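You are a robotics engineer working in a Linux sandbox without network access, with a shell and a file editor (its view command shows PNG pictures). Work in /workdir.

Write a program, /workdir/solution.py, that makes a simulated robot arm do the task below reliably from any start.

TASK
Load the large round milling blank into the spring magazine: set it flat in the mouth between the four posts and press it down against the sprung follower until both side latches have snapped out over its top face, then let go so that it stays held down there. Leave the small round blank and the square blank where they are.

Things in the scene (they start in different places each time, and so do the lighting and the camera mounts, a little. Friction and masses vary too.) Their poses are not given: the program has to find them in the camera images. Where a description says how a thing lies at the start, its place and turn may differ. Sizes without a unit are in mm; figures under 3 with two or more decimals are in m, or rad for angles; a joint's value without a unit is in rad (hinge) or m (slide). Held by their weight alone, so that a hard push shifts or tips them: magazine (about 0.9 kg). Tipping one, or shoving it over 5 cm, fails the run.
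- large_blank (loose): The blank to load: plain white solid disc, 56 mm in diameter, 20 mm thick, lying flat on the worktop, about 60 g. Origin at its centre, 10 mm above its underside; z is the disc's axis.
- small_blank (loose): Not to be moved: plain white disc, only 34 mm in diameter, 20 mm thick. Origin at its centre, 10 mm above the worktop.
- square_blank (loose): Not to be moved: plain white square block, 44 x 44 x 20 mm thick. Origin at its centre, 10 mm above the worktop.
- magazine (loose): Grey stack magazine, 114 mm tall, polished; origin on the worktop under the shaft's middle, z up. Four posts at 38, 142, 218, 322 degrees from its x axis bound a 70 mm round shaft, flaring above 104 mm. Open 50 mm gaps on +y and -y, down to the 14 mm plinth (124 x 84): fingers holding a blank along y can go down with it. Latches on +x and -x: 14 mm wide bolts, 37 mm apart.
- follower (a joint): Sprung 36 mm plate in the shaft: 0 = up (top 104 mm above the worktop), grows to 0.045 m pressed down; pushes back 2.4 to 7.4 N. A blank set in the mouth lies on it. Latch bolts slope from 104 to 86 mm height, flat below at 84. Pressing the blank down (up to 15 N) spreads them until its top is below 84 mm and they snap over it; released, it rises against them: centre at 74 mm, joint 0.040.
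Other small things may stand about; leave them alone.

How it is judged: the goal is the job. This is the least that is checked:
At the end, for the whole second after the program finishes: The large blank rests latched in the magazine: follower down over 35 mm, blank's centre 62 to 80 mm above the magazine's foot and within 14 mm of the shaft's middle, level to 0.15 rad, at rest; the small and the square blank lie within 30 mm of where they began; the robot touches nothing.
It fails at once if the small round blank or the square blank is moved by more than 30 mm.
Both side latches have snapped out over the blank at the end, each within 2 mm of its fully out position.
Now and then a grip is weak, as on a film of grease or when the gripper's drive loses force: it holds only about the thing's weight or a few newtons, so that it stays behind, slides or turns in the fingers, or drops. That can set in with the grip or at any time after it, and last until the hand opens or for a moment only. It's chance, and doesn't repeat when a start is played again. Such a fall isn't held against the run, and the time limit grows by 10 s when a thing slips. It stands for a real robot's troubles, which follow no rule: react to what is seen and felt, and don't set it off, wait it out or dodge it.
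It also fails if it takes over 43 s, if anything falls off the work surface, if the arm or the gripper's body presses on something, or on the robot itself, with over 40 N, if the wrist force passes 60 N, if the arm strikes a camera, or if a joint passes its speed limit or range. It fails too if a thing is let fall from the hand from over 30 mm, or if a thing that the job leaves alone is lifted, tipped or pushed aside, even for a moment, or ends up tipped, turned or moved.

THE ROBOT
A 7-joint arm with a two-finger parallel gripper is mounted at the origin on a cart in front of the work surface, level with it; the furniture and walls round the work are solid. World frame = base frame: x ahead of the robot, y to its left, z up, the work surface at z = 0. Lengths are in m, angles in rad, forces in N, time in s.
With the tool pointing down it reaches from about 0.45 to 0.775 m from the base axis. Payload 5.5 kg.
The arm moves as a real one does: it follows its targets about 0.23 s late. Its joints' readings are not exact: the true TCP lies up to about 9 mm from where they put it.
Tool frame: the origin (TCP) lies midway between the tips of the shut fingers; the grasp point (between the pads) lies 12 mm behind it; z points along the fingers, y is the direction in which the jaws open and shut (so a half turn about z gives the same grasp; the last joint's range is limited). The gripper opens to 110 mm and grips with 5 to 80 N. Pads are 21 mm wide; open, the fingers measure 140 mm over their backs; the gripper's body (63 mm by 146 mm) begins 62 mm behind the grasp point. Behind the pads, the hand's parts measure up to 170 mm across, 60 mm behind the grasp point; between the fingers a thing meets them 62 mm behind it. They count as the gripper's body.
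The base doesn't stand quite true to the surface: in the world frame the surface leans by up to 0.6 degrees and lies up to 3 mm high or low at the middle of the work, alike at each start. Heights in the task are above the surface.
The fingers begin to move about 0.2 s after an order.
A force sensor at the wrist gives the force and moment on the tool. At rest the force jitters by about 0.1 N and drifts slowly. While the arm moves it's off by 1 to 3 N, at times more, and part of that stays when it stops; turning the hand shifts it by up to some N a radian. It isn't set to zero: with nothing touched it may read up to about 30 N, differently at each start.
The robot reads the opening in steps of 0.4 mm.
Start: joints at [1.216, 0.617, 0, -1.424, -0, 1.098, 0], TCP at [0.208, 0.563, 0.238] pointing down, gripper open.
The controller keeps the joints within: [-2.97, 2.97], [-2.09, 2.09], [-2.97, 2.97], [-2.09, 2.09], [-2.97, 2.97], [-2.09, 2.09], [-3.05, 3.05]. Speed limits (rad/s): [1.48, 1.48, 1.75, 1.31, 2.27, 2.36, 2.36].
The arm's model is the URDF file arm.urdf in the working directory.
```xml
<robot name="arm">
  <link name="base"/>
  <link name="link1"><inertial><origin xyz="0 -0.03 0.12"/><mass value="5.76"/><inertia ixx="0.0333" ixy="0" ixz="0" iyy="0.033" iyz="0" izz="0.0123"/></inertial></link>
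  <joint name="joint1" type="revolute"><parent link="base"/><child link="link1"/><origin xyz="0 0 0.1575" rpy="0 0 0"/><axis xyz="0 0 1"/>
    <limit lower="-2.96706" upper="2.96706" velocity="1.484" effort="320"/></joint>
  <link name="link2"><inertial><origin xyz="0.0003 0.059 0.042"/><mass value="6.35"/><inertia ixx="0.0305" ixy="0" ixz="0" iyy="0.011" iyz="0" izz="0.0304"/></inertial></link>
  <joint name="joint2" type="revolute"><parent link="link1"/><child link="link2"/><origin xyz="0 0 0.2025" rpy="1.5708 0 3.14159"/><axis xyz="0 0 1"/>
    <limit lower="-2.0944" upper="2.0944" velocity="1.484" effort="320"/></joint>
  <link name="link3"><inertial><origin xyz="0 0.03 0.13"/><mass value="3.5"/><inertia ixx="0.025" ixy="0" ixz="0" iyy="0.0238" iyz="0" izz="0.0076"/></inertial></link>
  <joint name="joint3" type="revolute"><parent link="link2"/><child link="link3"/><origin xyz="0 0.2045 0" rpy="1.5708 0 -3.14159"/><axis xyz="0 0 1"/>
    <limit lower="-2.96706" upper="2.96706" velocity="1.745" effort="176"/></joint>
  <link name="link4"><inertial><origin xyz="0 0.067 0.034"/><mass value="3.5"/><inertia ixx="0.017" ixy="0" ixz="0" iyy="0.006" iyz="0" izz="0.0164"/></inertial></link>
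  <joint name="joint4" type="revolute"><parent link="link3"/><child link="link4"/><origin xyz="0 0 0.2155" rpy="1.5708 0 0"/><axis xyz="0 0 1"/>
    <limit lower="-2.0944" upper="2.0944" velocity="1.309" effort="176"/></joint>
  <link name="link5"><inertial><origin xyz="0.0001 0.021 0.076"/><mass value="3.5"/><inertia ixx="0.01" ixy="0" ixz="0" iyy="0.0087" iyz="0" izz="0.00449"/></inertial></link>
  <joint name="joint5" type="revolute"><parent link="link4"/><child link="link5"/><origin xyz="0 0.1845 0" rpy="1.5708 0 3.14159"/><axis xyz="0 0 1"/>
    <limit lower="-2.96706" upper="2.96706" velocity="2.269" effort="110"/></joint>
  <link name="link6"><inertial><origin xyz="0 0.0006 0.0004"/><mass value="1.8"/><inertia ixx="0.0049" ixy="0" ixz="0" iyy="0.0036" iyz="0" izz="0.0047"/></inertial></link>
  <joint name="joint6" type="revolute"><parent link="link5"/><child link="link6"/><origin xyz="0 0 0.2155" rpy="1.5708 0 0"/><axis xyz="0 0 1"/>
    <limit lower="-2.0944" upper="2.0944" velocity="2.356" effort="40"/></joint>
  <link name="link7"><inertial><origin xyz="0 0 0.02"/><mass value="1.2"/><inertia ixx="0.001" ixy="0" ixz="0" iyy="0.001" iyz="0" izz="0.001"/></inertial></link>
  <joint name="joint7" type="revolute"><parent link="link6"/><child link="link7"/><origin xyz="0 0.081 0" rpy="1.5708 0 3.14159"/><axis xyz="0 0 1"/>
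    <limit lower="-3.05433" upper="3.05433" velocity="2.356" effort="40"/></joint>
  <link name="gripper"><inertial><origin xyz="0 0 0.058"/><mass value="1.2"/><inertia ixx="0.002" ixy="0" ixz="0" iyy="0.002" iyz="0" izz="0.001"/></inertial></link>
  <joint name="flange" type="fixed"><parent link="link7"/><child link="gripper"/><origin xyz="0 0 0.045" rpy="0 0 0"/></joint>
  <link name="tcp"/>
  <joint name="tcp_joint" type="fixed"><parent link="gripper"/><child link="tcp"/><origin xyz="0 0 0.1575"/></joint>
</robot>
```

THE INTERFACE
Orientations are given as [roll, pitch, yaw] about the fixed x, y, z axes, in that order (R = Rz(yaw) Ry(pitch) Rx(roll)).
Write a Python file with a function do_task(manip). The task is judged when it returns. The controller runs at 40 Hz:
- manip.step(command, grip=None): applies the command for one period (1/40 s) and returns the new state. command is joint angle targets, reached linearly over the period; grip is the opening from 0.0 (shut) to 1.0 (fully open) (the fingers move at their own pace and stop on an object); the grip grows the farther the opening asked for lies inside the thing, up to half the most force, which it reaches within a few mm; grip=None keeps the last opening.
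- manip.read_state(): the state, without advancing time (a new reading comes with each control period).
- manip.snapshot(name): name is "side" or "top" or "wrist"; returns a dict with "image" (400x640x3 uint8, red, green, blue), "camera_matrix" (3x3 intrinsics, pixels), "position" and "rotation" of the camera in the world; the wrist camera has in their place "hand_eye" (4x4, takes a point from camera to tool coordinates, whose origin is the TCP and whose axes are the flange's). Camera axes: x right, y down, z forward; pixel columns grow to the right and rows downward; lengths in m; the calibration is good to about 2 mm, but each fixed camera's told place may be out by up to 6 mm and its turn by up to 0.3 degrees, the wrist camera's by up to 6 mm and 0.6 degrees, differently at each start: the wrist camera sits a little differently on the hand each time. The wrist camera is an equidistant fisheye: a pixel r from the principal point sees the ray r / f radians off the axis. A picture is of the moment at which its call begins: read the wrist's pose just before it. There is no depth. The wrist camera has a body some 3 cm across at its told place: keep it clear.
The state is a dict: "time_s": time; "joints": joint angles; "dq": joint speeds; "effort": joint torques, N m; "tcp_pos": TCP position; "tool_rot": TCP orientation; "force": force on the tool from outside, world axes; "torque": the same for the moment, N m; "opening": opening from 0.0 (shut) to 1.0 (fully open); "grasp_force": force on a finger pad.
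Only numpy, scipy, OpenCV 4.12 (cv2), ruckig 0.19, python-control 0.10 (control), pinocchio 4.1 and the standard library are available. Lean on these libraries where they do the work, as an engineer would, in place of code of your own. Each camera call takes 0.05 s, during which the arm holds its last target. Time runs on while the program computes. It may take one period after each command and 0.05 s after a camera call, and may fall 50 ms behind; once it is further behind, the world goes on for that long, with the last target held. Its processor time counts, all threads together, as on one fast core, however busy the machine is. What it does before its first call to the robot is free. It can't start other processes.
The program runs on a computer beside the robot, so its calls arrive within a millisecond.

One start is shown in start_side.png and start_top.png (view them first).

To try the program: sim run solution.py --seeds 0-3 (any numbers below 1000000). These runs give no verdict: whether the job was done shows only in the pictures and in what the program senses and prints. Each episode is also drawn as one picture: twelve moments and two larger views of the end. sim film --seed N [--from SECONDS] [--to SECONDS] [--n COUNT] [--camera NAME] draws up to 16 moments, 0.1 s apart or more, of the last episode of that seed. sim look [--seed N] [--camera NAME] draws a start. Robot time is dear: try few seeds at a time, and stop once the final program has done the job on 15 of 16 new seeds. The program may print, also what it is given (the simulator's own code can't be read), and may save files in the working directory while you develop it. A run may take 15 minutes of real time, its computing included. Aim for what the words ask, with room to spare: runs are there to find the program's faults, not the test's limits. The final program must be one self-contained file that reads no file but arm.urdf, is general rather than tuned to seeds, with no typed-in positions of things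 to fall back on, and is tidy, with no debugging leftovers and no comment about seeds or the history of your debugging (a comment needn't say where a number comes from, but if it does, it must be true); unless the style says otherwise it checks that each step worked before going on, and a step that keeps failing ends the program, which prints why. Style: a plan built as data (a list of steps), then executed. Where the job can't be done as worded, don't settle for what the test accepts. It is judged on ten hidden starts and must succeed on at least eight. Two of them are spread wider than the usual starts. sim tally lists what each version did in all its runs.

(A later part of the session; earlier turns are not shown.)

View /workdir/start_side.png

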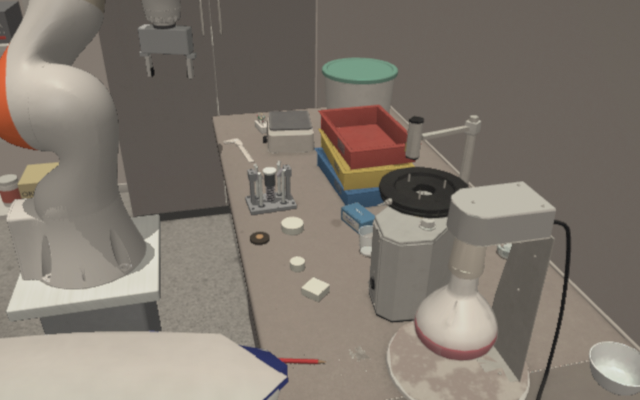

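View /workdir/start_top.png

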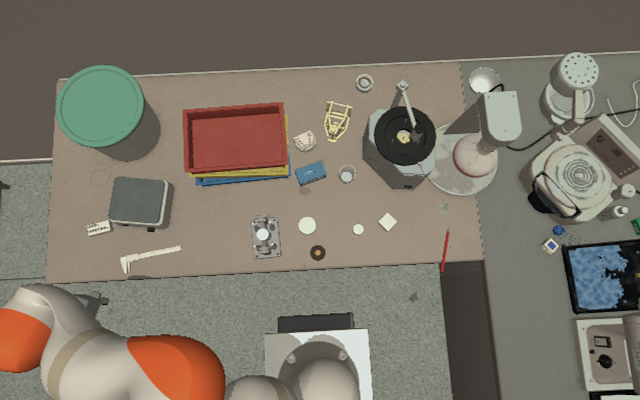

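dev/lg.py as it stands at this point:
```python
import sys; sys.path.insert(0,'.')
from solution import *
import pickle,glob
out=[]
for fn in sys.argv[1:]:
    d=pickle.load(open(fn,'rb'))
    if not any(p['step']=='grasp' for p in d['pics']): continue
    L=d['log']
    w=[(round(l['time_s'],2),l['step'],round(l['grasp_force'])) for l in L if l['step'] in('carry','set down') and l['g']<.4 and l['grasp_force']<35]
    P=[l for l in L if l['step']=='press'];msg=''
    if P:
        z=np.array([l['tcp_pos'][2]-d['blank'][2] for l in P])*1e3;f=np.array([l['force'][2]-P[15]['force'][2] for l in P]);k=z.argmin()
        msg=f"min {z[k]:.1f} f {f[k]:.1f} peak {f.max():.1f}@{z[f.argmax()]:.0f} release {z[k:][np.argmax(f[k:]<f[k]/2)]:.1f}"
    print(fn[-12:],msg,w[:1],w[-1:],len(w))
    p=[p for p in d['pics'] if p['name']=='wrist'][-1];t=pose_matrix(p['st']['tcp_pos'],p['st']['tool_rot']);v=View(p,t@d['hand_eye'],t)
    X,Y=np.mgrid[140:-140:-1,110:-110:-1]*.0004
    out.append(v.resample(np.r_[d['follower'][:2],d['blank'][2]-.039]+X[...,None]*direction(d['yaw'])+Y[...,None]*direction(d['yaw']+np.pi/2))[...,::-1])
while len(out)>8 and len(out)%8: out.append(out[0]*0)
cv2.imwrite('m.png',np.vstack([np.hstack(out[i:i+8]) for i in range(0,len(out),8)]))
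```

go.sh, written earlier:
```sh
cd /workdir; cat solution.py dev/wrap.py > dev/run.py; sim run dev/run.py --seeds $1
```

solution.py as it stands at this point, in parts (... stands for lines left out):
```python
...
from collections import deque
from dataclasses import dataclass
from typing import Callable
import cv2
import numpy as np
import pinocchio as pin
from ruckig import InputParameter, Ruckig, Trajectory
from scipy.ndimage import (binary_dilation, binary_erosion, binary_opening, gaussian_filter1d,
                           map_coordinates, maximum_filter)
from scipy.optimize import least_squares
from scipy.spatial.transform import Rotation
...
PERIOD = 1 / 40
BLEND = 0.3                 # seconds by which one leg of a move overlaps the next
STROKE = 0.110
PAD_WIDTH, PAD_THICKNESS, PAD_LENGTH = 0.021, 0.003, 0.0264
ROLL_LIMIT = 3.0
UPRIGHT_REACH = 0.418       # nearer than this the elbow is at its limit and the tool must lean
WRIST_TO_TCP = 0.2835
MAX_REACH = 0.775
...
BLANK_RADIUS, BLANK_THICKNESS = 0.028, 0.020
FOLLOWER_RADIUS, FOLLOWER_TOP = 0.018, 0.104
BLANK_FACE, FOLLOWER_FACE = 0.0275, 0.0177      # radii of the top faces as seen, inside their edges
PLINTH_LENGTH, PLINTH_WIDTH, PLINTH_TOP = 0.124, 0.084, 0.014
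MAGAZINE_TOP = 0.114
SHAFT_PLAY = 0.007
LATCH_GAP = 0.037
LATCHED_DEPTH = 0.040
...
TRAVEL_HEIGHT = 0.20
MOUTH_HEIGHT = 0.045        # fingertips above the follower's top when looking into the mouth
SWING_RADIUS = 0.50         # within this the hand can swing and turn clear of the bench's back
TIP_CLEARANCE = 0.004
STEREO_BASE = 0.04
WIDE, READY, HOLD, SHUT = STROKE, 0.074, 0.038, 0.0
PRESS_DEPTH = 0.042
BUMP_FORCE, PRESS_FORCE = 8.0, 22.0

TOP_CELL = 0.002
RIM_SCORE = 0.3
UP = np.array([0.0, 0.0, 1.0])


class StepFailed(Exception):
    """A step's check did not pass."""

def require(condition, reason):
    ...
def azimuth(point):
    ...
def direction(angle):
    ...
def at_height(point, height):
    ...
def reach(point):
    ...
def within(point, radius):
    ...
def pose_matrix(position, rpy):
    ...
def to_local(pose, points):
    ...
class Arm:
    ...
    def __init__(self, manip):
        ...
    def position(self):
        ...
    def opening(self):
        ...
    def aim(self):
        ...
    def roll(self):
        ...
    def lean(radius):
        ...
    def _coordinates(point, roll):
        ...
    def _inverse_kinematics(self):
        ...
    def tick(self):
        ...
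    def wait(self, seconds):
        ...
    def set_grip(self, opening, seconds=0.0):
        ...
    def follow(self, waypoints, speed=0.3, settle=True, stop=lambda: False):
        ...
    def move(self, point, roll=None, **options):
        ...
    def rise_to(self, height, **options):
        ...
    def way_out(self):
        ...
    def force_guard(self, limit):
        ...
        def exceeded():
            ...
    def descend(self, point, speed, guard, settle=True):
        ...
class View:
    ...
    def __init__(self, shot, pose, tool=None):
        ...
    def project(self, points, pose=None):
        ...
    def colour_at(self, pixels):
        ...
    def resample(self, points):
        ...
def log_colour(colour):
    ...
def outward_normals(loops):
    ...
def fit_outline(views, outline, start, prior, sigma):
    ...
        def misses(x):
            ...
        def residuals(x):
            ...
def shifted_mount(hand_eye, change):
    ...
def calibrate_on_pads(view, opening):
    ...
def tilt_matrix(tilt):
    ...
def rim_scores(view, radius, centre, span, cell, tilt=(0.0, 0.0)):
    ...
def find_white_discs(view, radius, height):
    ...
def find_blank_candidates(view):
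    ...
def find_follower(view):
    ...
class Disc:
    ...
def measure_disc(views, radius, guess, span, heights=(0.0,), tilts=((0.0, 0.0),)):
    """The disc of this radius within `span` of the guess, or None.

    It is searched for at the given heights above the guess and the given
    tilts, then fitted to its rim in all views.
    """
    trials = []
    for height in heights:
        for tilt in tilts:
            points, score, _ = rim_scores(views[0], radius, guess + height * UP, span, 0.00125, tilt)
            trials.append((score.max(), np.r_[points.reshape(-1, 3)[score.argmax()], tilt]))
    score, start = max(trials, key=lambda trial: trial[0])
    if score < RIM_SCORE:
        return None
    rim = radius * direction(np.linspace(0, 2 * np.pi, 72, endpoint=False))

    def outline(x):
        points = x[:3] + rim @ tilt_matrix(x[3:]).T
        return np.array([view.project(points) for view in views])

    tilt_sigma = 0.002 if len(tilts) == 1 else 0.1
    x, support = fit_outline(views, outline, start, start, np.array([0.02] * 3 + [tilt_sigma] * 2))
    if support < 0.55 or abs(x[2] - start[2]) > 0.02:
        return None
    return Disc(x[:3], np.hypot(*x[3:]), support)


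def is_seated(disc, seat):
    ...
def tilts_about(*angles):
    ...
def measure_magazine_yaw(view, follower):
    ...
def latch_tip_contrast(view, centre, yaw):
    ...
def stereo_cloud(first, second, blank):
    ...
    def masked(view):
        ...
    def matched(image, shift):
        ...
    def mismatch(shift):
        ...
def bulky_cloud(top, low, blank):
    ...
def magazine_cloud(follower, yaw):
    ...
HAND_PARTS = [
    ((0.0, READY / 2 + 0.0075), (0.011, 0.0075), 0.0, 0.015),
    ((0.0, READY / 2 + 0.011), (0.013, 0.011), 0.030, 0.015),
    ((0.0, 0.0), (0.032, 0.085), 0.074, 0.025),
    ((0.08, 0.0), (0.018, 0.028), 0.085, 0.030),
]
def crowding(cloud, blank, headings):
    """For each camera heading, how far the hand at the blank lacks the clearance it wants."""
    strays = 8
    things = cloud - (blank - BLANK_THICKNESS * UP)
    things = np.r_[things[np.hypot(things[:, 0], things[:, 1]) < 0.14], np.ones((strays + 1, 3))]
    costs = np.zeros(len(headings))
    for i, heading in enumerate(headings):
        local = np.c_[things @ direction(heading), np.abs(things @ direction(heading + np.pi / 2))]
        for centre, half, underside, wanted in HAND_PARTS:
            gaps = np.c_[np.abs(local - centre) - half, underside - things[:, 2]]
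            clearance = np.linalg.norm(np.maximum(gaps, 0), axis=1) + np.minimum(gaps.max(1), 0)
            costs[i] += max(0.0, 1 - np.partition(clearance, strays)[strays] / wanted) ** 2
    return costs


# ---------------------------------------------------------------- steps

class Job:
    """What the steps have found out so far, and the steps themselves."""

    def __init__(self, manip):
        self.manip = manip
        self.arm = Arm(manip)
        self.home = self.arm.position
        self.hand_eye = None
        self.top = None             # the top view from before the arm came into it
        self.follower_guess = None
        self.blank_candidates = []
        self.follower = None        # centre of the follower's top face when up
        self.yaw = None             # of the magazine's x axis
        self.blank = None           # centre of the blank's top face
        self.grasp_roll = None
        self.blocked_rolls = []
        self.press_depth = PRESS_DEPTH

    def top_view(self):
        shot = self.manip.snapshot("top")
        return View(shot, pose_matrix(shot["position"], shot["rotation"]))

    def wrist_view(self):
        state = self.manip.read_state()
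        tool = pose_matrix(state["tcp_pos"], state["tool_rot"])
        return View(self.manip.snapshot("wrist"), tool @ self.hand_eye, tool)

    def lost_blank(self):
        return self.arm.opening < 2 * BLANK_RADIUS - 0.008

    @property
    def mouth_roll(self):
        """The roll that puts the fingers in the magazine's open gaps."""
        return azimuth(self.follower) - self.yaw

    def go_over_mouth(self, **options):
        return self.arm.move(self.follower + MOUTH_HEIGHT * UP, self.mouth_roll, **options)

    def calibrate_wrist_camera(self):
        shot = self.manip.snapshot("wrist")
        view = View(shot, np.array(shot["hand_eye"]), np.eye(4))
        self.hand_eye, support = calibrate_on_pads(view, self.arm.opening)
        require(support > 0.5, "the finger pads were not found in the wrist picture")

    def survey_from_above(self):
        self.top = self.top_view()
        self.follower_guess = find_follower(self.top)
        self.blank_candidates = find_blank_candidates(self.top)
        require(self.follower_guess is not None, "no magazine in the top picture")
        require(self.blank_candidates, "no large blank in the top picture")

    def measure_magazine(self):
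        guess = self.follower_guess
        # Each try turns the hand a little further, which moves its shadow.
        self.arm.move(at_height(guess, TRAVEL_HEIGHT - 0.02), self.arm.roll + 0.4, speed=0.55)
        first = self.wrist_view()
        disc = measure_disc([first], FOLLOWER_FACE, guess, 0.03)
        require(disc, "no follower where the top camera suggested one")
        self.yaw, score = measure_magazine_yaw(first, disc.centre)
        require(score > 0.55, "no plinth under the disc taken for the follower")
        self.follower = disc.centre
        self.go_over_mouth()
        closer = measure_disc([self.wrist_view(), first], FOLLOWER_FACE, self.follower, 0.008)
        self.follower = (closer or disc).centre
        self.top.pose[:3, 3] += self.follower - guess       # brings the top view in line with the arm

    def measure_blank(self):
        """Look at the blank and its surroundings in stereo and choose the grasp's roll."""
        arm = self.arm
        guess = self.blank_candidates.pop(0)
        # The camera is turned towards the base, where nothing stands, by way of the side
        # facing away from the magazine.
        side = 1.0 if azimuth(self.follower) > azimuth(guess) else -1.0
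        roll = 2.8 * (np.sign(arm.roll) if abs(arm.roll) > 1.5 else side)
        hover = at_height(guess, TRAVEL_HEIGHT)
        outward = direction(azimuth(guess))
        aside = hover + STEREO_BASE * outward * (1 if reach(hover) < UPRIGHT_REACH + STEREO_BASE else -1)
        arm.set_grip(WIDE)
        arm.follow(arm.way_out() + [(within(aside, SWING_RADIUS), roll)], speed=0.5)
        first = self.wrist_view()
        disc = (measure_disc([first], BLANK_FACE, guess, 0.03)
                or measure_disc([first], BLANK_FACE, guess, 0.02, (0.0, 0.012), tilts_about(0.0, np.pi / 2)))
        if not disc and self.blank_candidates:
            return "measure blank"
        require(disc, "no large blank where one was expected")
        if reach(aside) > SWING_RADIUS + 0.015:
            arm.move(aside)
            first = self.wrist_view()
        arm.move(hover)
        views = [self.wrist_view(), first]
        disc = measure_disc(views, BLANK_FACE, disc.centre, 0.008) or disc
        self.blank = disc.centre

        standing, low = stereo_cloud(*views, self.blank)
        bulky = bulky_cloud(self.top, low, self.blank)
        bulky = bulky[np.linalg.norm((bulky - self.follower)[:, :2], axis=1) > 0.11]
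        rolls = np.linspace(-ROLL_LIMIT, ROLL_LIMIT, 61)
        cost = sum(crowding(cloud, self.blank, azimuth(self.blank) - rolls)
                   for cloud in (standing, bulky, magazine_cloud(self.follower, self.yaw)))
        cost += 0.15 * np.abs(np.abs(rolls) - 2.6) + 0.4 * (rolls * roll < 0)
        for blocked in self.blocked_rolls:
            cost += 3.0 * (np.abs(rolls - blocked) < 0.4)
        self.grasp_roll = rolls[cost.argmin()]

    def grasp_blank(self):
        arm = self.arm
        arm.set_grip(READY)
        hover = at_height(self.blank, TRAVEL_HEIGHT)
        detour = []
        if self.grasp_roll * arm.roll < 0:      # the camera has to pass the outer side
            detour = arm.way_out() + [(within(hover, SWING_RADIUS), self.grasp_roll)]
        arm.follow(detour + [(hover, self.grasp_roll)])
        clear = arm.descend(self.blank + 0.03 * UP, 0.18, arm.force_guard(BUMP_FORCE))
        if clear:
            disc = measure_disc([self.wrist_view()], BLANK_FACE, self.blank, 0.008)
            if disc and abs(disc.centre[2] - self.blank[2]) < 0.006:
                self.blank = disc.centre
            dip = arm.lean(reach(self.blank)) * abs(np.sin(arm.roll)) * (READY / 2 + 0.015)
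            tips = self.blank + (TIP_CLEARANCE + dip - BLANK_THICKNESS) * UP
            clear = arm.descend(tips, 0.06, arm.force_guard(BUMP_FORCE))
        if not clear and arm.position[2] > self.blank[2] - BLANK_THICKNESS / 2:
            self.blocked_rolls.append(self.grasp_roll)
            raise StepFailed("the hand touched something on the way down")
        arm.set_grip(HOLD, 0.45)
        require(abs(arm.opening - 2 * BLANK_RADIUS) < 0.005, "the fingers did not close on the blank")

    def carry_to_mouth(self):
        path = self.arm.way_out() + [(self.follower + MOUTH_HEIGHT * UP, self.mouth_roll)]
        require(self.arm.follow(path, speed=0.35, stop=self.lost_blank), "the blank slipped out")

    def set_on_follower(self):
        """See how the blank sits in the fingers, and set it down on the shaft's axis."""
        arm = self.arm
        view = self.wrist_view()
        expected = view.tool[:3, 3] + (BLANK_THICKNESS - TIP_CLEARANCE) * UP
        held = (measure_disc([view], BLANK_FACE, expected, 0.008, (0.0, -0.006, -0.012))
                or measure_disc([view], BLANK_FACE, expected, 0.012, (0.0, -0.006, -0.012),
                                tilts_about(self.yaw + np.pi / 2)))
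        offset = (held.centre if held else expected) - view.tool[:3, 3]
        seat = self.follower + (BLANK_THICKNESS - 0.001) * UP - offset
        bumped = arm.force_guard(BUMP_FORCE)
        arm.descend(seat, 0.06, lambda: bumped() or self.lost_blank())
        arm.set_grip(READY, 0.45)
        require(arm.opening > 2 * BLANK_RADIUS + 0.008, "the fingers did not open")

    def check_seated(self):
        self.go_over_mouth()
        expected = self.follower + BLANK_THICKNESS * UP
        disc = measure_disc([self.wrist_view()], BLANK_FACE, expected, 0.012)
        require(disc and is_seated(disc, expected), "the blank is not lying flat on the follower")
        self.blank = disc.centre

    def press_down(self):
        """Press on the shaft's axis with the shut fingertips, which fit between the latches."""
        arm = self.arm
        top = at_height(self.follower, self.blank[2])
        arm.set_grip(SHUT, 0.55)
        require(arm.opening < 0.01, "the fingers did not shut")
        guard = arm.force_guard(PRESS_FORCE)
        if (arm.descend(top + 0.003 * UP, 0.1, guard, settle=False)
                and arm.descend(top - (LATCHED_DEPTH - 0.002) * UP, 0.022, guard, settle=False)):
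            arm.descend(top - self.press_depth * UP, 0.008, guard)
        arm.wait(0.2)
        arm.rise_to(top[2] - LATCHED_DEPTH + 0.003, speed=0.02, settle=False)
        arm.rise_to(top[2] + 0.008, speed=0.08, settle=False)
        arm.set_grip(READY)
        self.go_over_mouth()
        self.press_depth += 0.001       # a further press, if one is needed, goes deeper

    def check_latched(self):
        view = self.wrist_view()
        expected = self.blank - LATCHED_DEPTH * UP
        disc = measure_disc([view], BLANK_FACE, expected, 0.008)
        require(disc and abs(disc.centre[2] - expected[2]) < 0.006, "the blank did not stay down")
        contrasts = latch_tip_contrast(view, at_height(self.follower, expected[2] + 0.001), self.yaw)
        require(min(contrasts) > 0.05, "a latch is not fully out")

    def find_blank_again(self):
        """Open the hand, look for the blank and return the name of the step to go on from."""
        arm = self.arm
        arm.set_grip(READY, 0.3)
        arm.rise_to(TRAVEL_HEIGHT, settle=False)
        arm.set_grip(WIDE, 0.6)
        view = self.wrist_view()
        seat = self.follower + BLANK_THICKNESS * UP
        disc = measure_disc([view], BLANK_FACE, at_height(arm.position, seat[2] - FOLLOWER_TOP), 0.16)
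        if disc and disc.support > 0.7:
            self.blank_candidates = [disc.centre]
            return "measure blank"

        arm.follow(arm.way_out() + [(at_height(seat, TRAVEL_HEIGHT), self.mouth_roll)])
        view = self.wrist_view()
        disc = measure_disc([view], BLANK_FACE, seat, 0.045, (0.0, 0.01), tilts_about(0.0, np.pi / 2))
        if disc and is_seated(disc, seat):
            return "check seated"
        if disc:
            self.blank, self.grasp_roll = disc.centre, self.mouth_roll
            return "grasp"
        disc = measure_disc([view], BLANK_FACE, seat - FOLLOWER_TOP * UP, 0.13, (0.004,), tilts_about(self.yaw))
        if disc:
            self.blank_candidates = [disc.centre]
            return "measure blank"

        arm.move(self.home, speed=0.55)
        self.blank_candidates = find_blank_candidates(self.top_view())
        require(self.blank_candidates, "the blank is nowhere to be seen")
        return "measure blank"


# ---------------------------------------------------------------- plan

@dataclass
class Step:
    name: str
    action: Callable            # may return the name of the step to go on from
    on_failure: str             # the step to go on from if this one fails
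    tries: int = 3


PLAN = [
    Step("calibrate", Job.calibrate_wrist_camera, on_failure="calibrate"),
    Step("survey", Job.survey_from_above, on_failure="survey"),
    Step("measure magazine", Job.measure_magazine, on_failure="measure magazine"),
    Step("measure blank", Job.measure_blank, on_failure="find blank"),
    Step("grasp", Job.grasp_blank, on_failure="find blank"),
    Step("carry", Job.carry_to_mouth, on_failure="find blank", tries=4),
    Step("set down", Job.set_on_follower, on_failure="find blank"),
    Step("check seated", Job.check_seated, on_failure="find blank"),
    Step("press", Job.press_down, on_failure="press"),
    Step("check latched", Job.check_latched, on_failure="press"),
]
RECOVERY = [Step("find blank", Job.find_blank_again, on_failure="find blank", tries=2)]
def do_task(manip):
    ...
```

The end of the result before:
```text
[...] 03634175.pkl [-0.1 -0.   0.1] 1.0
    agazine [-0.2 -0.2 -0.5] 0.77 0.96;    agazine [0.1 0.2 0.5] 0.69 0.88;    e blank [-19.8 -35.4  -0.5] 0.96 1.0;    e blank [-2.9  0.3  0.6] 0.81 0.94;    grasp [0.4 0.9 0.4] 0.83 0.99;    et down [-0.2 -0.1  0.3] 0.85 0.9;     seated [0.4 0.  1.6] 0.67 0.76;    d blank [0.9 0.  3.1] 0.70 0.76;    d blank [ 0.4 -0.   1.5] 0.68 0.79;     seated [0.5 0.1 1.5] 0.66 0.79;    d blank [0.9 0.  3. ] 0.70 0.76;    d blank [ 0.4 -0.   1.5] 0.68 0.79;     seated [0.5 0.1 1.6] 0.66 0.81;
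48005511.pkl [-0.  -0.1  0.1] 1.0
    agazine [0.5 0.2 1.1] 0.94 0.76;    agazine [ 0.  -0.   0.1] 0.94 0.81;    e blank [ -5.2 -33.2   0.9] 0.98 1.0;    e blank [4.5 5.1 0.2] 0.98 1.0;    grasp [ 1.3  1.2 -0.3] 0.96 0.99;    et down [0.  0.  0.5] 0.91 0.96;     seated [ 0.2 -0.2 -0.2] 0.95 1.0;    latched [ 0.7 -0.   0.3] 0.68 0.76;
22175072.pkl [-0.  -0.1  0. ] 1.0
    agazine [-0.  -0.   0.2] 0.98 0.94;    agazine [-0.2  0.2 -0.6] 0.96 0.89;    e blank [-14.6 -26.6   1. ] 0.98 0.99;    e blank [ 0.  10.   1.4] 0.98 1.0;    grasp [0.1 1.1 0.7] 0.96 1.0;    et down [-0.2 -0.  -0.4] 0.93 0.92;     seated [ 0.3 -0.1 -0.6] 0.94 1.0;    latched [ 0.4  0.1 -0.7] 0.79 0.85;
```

```bash
cd /workdir; python3 - <<'E'
s=open('solution.py').read()
s=s.replace("RIM_SCORE = 0.3","RIM_SCORE = 0.45").replace("support < 0.55","support < 0.6")
s=s.replace("        self.blank = disc.centre\n\n    def press_down","        self.blank = (disc.centre + expected) / 2\n\n    def press_down").replace("self.press_depth += 0.001       #","self.press_depth += 0.0015      #")
open('solution.py','w').write(s)
E
cat > dev/o4.py <<'E'
import sys; sys.path.insert(0,'.')
import solution as S
from solution import *
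import pickle,glob,time
f=lambda o:o and ((o.centre*1e3).round(),round(o.tilt,2),round(o.support,2))
for fn in sorted(glob.glob('dev/old/*')):
    d=pickle.load(open(fn,'rb'));F=d['follower']
    if F is None: continue
    def V(k): return [View(p,(t:=pose_matrix(p['st']['tcp_pos'],p['st']['tool_rot']))@d['hand_eye'],t) for p in d['pics'] if p['step']==k]
    v=V('measure magazine')[0];seat=F+.02*UP;t=time.time()
    print(fn[-12:],'empty mouth',f(measure_disc([v],BLANK_FACE,seat,.045,(0,.01),tilts_about(0.,np.pi/2))),f(measure_disc([v],BLANK_FACE,seat,.012)),
      'table',f(measure_disc([v],BLANK_FACE,seat-.104*UP,.13,(.004,),tilts_about(d['yaw']))),round(time.time()-t,2),
      'unpressed',[f(measure_disc([w],BLANK_FACE,F-.02*UP,.008)) for w in V('check seated')[:1]])
    tp=d['pics'][1];c=find_blank_candidates(View(tp,pose_matrix(tp['position'],tp['rotation'])));w=V('measure blank')[0]
    print('     decoys',[(g[:2].round(2),f(measure_disc([w],BLANK_FACE,g,.03) or measure_disc([w],BLANK_FACE,g,.02,(0,.012),tilts_about(0.,np.pi/2)))) for g in c[1:]])
    for w in V('check latched'): print('     latch',[np.round(latch_tip_contrast(w,F-.019*UP+k*direction(d['yaw']),d['yaw']),2) for k in(0,.004,-.004)])
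E
python3 dev/o4.py; bash dev/go.sh 38,57,30
```

```text
75224462.pkl empty mouth None None table (array([453.,  87.,  25.]), np.float64(0.01), np.float64(0.93)) 0.76 unpressed [None]
     decoys [(array([ 0.66, -0.14]), (array([ 685., -150.,   27.]), np.float64(0.06), np.float64(0.89))), (array([ 0.48, -0.1 ]), None)]
     latch [array([0.61, 0.46], dtype=float32), array([0.01, 0.01], dtype=float32), array([0.02, 0.01], dtype=float32)]
81643594.pkl empty mouth None None table None 0.71 unpressed [None]
     decoys [(array([ 0.46, -0.08]), None)]
     latch [array([0.49, 0.5 ], dtype=float32), array([0.01, 0.02], dtype=float32), array([0.04, 0.01], dtype=float32)]
96454407.pkl empty mouth None None table None 0.74 unpressed [None]
     decoys [(array([ 0.43, -0.02]), None)]
     latch [array([0.5 , 0.51], dtype=float32), array([0.39, 0.01], dtype=float32), array([0.03, 0.04], dtype=float32)]
58435267.pkl empty mouth None None table None 0.71 unpressed [None]
     decoys [(array([ 0.62, -0.12]), (array([ 644., -137.,   23.]), np.float64(0.0), np.float64(0.69))), (array([ 0.47, -0.22]), None)]
     latch [array([0.39, 0.52], dtype=float32), array([0.07, 0.17], dtype=float32), array([0.09, 0.02], dtype=float32)]
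24603279.pkl empty mouth None None table None 0.73 unpressed []
     decoys [(array([ 0.48, -0.02]), None)]
91168223.pkl empty mouth None None table None 0.7 unpressed [None]
     decoys [(array([ 0.44, -0.01]), None)]
     latch [array([0.43, 0.57], dtype=float32), array([0.01, 0.03], dtype=float32), array([0.05, 0.02], dtype=float32)]
03634175.pkl empty mouth None None table None 0.75 unpressed [None]
     decoys [(array([ 0.51, -0.14]), None)]
48005511.pkl empty mouth None None table (array([386.,  83., -16.]), np.float64(0.13), np.float64(0.89)) 0.73 unpressed [None]
     decoys [(array([ 0.4, -0.3]), None)]
     latch [array([0.32, 0.34], dtype=float32), array([0.02, 0.02], dtype=float32), array([0.01, 0.32], dtype=float32)]
22175072.pkl empty mouth None None table None 0.74 unpressed [None]
     decoys [(array([ 0.63, -0.11]), (array([640., -88.,  40.]), np.float64(0.04), np.float64(0.89))), (array([ 0.44, -0.09]), None)]
     latch [array([0.35, 0.23], dtype=float32), array([0.29, 0.01], dtype=float32), array([0.03, 0.05], dtype=float32)]
seed 38: ran (38.98 s, 0.36 s of it while the program computed)
  peaks (forces smoothed over 0.04 s; joint_speed as a share of its limit): {'wrist_N': 14.32, 'joint_speed': 0.76}
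  printed:
    [0.0] calibrate 
          calibrate_on_pads (array([-2.8,  1.3,  2.9]), np.float64(1.0))
    [0.1] survey 
    [0.2] measure magazine 
          measure_disc [463.6 148.1 109.4] tilt 0.0 sup 0.94
          measure_disc [463.3 148.1 108.9] tilt 0.0 sup 0.88
    [3.4] measure blank 
          measure_disc [ 519.4 -254.2   25.9] tilt 0.0 sup 1.0
          measure_disc [ 519.3 -254.6   26.4] tilt 0.0 sup 0.93
    [8.6] grasp roll 2.7
          measure_disc [ 520.2 -254.1   25.3] tilt 0.0 sup 0.96
    [12.7] carry 
    [16.5] set down 
          measure_disc [463.2 147.7 170.1] tilt 0.0 sup 0.89
    [18.2] check seated 
          measure_disc [463.8 148.1 129.7] tilt 0.0 sup 0.79
    [19.2] press 
    [25.1] check latched 
          measure_disc None tilt None sup 0.58
    check latched failed: the blank did not stay down
    [25.1] press 
    [31.2] check latched 
          measure_disc None tilt None sup 0.58
    check latched failed: the blank did not stay down
    [31.3] press 
    [37.6] check latched 
          measure_disc None tilt None sup 0.6
    check latched failed: the blank did not stay down
    Giving up: check latched failed 3 times.
    dev/rec/1799221249046830886.pkl
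seed 57: ran (27.04 s, 0.64 s of it while the program computed)
  peaks (forces smoothed over 0.04 s; joint_speed as a share of its limit): {'wrist_N': 14.19, 'joint_speed': 0.73}
  printed:
    [0.0] calibrate 
          calibrate_on_pads (array([3.2, 0. , 5.1]), np.float64(0.98))
    [0.2] survey 
    [0.5] measure magazine 
          measure_disc [438.4 259.9 110.4] tilt 0.0 sup 0.89
          measure_disc [438.4 259.9 110.3] tilt 0.0 sup 0.81
    [3.4] measure blank 
          measure_disc [ 511.8 -324.3   26. ] tilt 0.0 sup 1.0
          measure_disc [ 511.8 -325.    25. ] tilt 0.0 sup 0.99
    [8.8] grasp roll 2.6
          measure_disc [ 512.2 -324.3   25.7] tilt 0.0 sup 1.0
    [13.0] carry 
    [17.2] set down 
          measure_disc [438.5 259.5 171.6] tilt 0.0 sup 0.89
    [18.9] check seated 
          measure_disc [438.5 259.8 129.2] tilt 0.0 sup 0.97
    [19.9] press 
    [25.7] check latched 
          measure_disc [438.8 259.9  89.7] tilt 0.0 sup 0.86
          latch_tip_contrast [0.69 0.58]
    The blank is latched in the magazine.
    dev/rec/1799221230823943001.pkl
seed 30: ran (25.73 s, 0.38 s of it while the program computed)
  peaks (forces smoothed over 0.04 s; joint_speed as a share of its limit): {'wrist_N': 15.19, 'joint_speed': 0.76}
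  printed:
    [0.0] calibrate 
          calibrate_on_pads (array([-3.8,  0.5, -1.1]), np.float64(1.0))
    [0.1] survey 
    [0.3] measure magazine 
          measure_disc [424.  174.2 109.2] tilt 0.0 sup 0.92
          measure_disc [423.7 174.4 108.8] tilt 0.0 sup 0.83
    [3.2] measure blank 
          measure_disc [ 396.5 -148.9   26.6] tilt 0.0 sup 0.96
          measure_disc [ 396.5 -148.8   26.5] tilt 0.0 sup 0.98
    [7.2] grasp roll 0.3
          measure_disc [ 399.  -147.1   25.2] tilt 0.0 sup 0.93
    [13.0] carry 
    [15.8] set down 
          measure_disc [423.4 173.5 170.1] tilt 0.0 sup 0.76
    [17.5] check seated 
          measure_disc [424.  174.3 128.6] tilt 0.0 sup 0.9
    [18.5] press 
    [24.4] check latched 
          measure_disc [424.8 174.3  89.8] tilt 0.0 sup 0.82
          latch_tip_contrast [0.6  0.47]
    The blank is latched in the magazine.
    dev/rec/1799221231401780716.pkl
seed 30 drawn, picture: /workdir/pics/film_16_30.png
seed 38 drawn, picture: /workdir/pics/film_16_38.png
seed 57 drawn, picture: /workdir/pics/film_16_57.png
3 run
```

```bash
cd /workdir; python3 dev/lg.py dev/rec/*; cp m.png m2.png;  python3 dev/cl.py dev/rec/* dev/old/*81643594* dev/old/*96454407* dev/old/*91168223* dev/old/*48005511* dev/old/*22175072*
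```

View /workdir/m.png

View /workdir/m2.png

```text
23943001.pkl min -41.7 f 5.9 peak 22.1@-19 release -39.7 [] [] 0
01780716.pkl min -41.8 f 6.1 peak 20.4@-18 release -38.7 [] [] 0
46830886.pkl min -44.7 f 14.7 peak 17.4@-18 release -44.6 [] [] 0
23943001.pkl 2.6 [array([0.23]), array([0.]), array([0.])]
01780716.pkl 0.3 [array([0.11]), array([0.]), array([0.])]
46830886.pkl 2.7 [array([0.]), array([0.]), array([0.])]
81643594.pkl -2.8 [array([0.4]), array([0.]), array([0.])]
96454407.pkl -2.3 [array([0.09]), array([0.]), array([0.])]
91168223.pkl 2.1 [array([2.48]), array([0.]), array([0.36])]
48005511.pkl 2.2 [array([2.01]), array([0.]), array([0.])]
22175072.pkl 2.6 [array([0.]), array([0.]), array([0.])]
```

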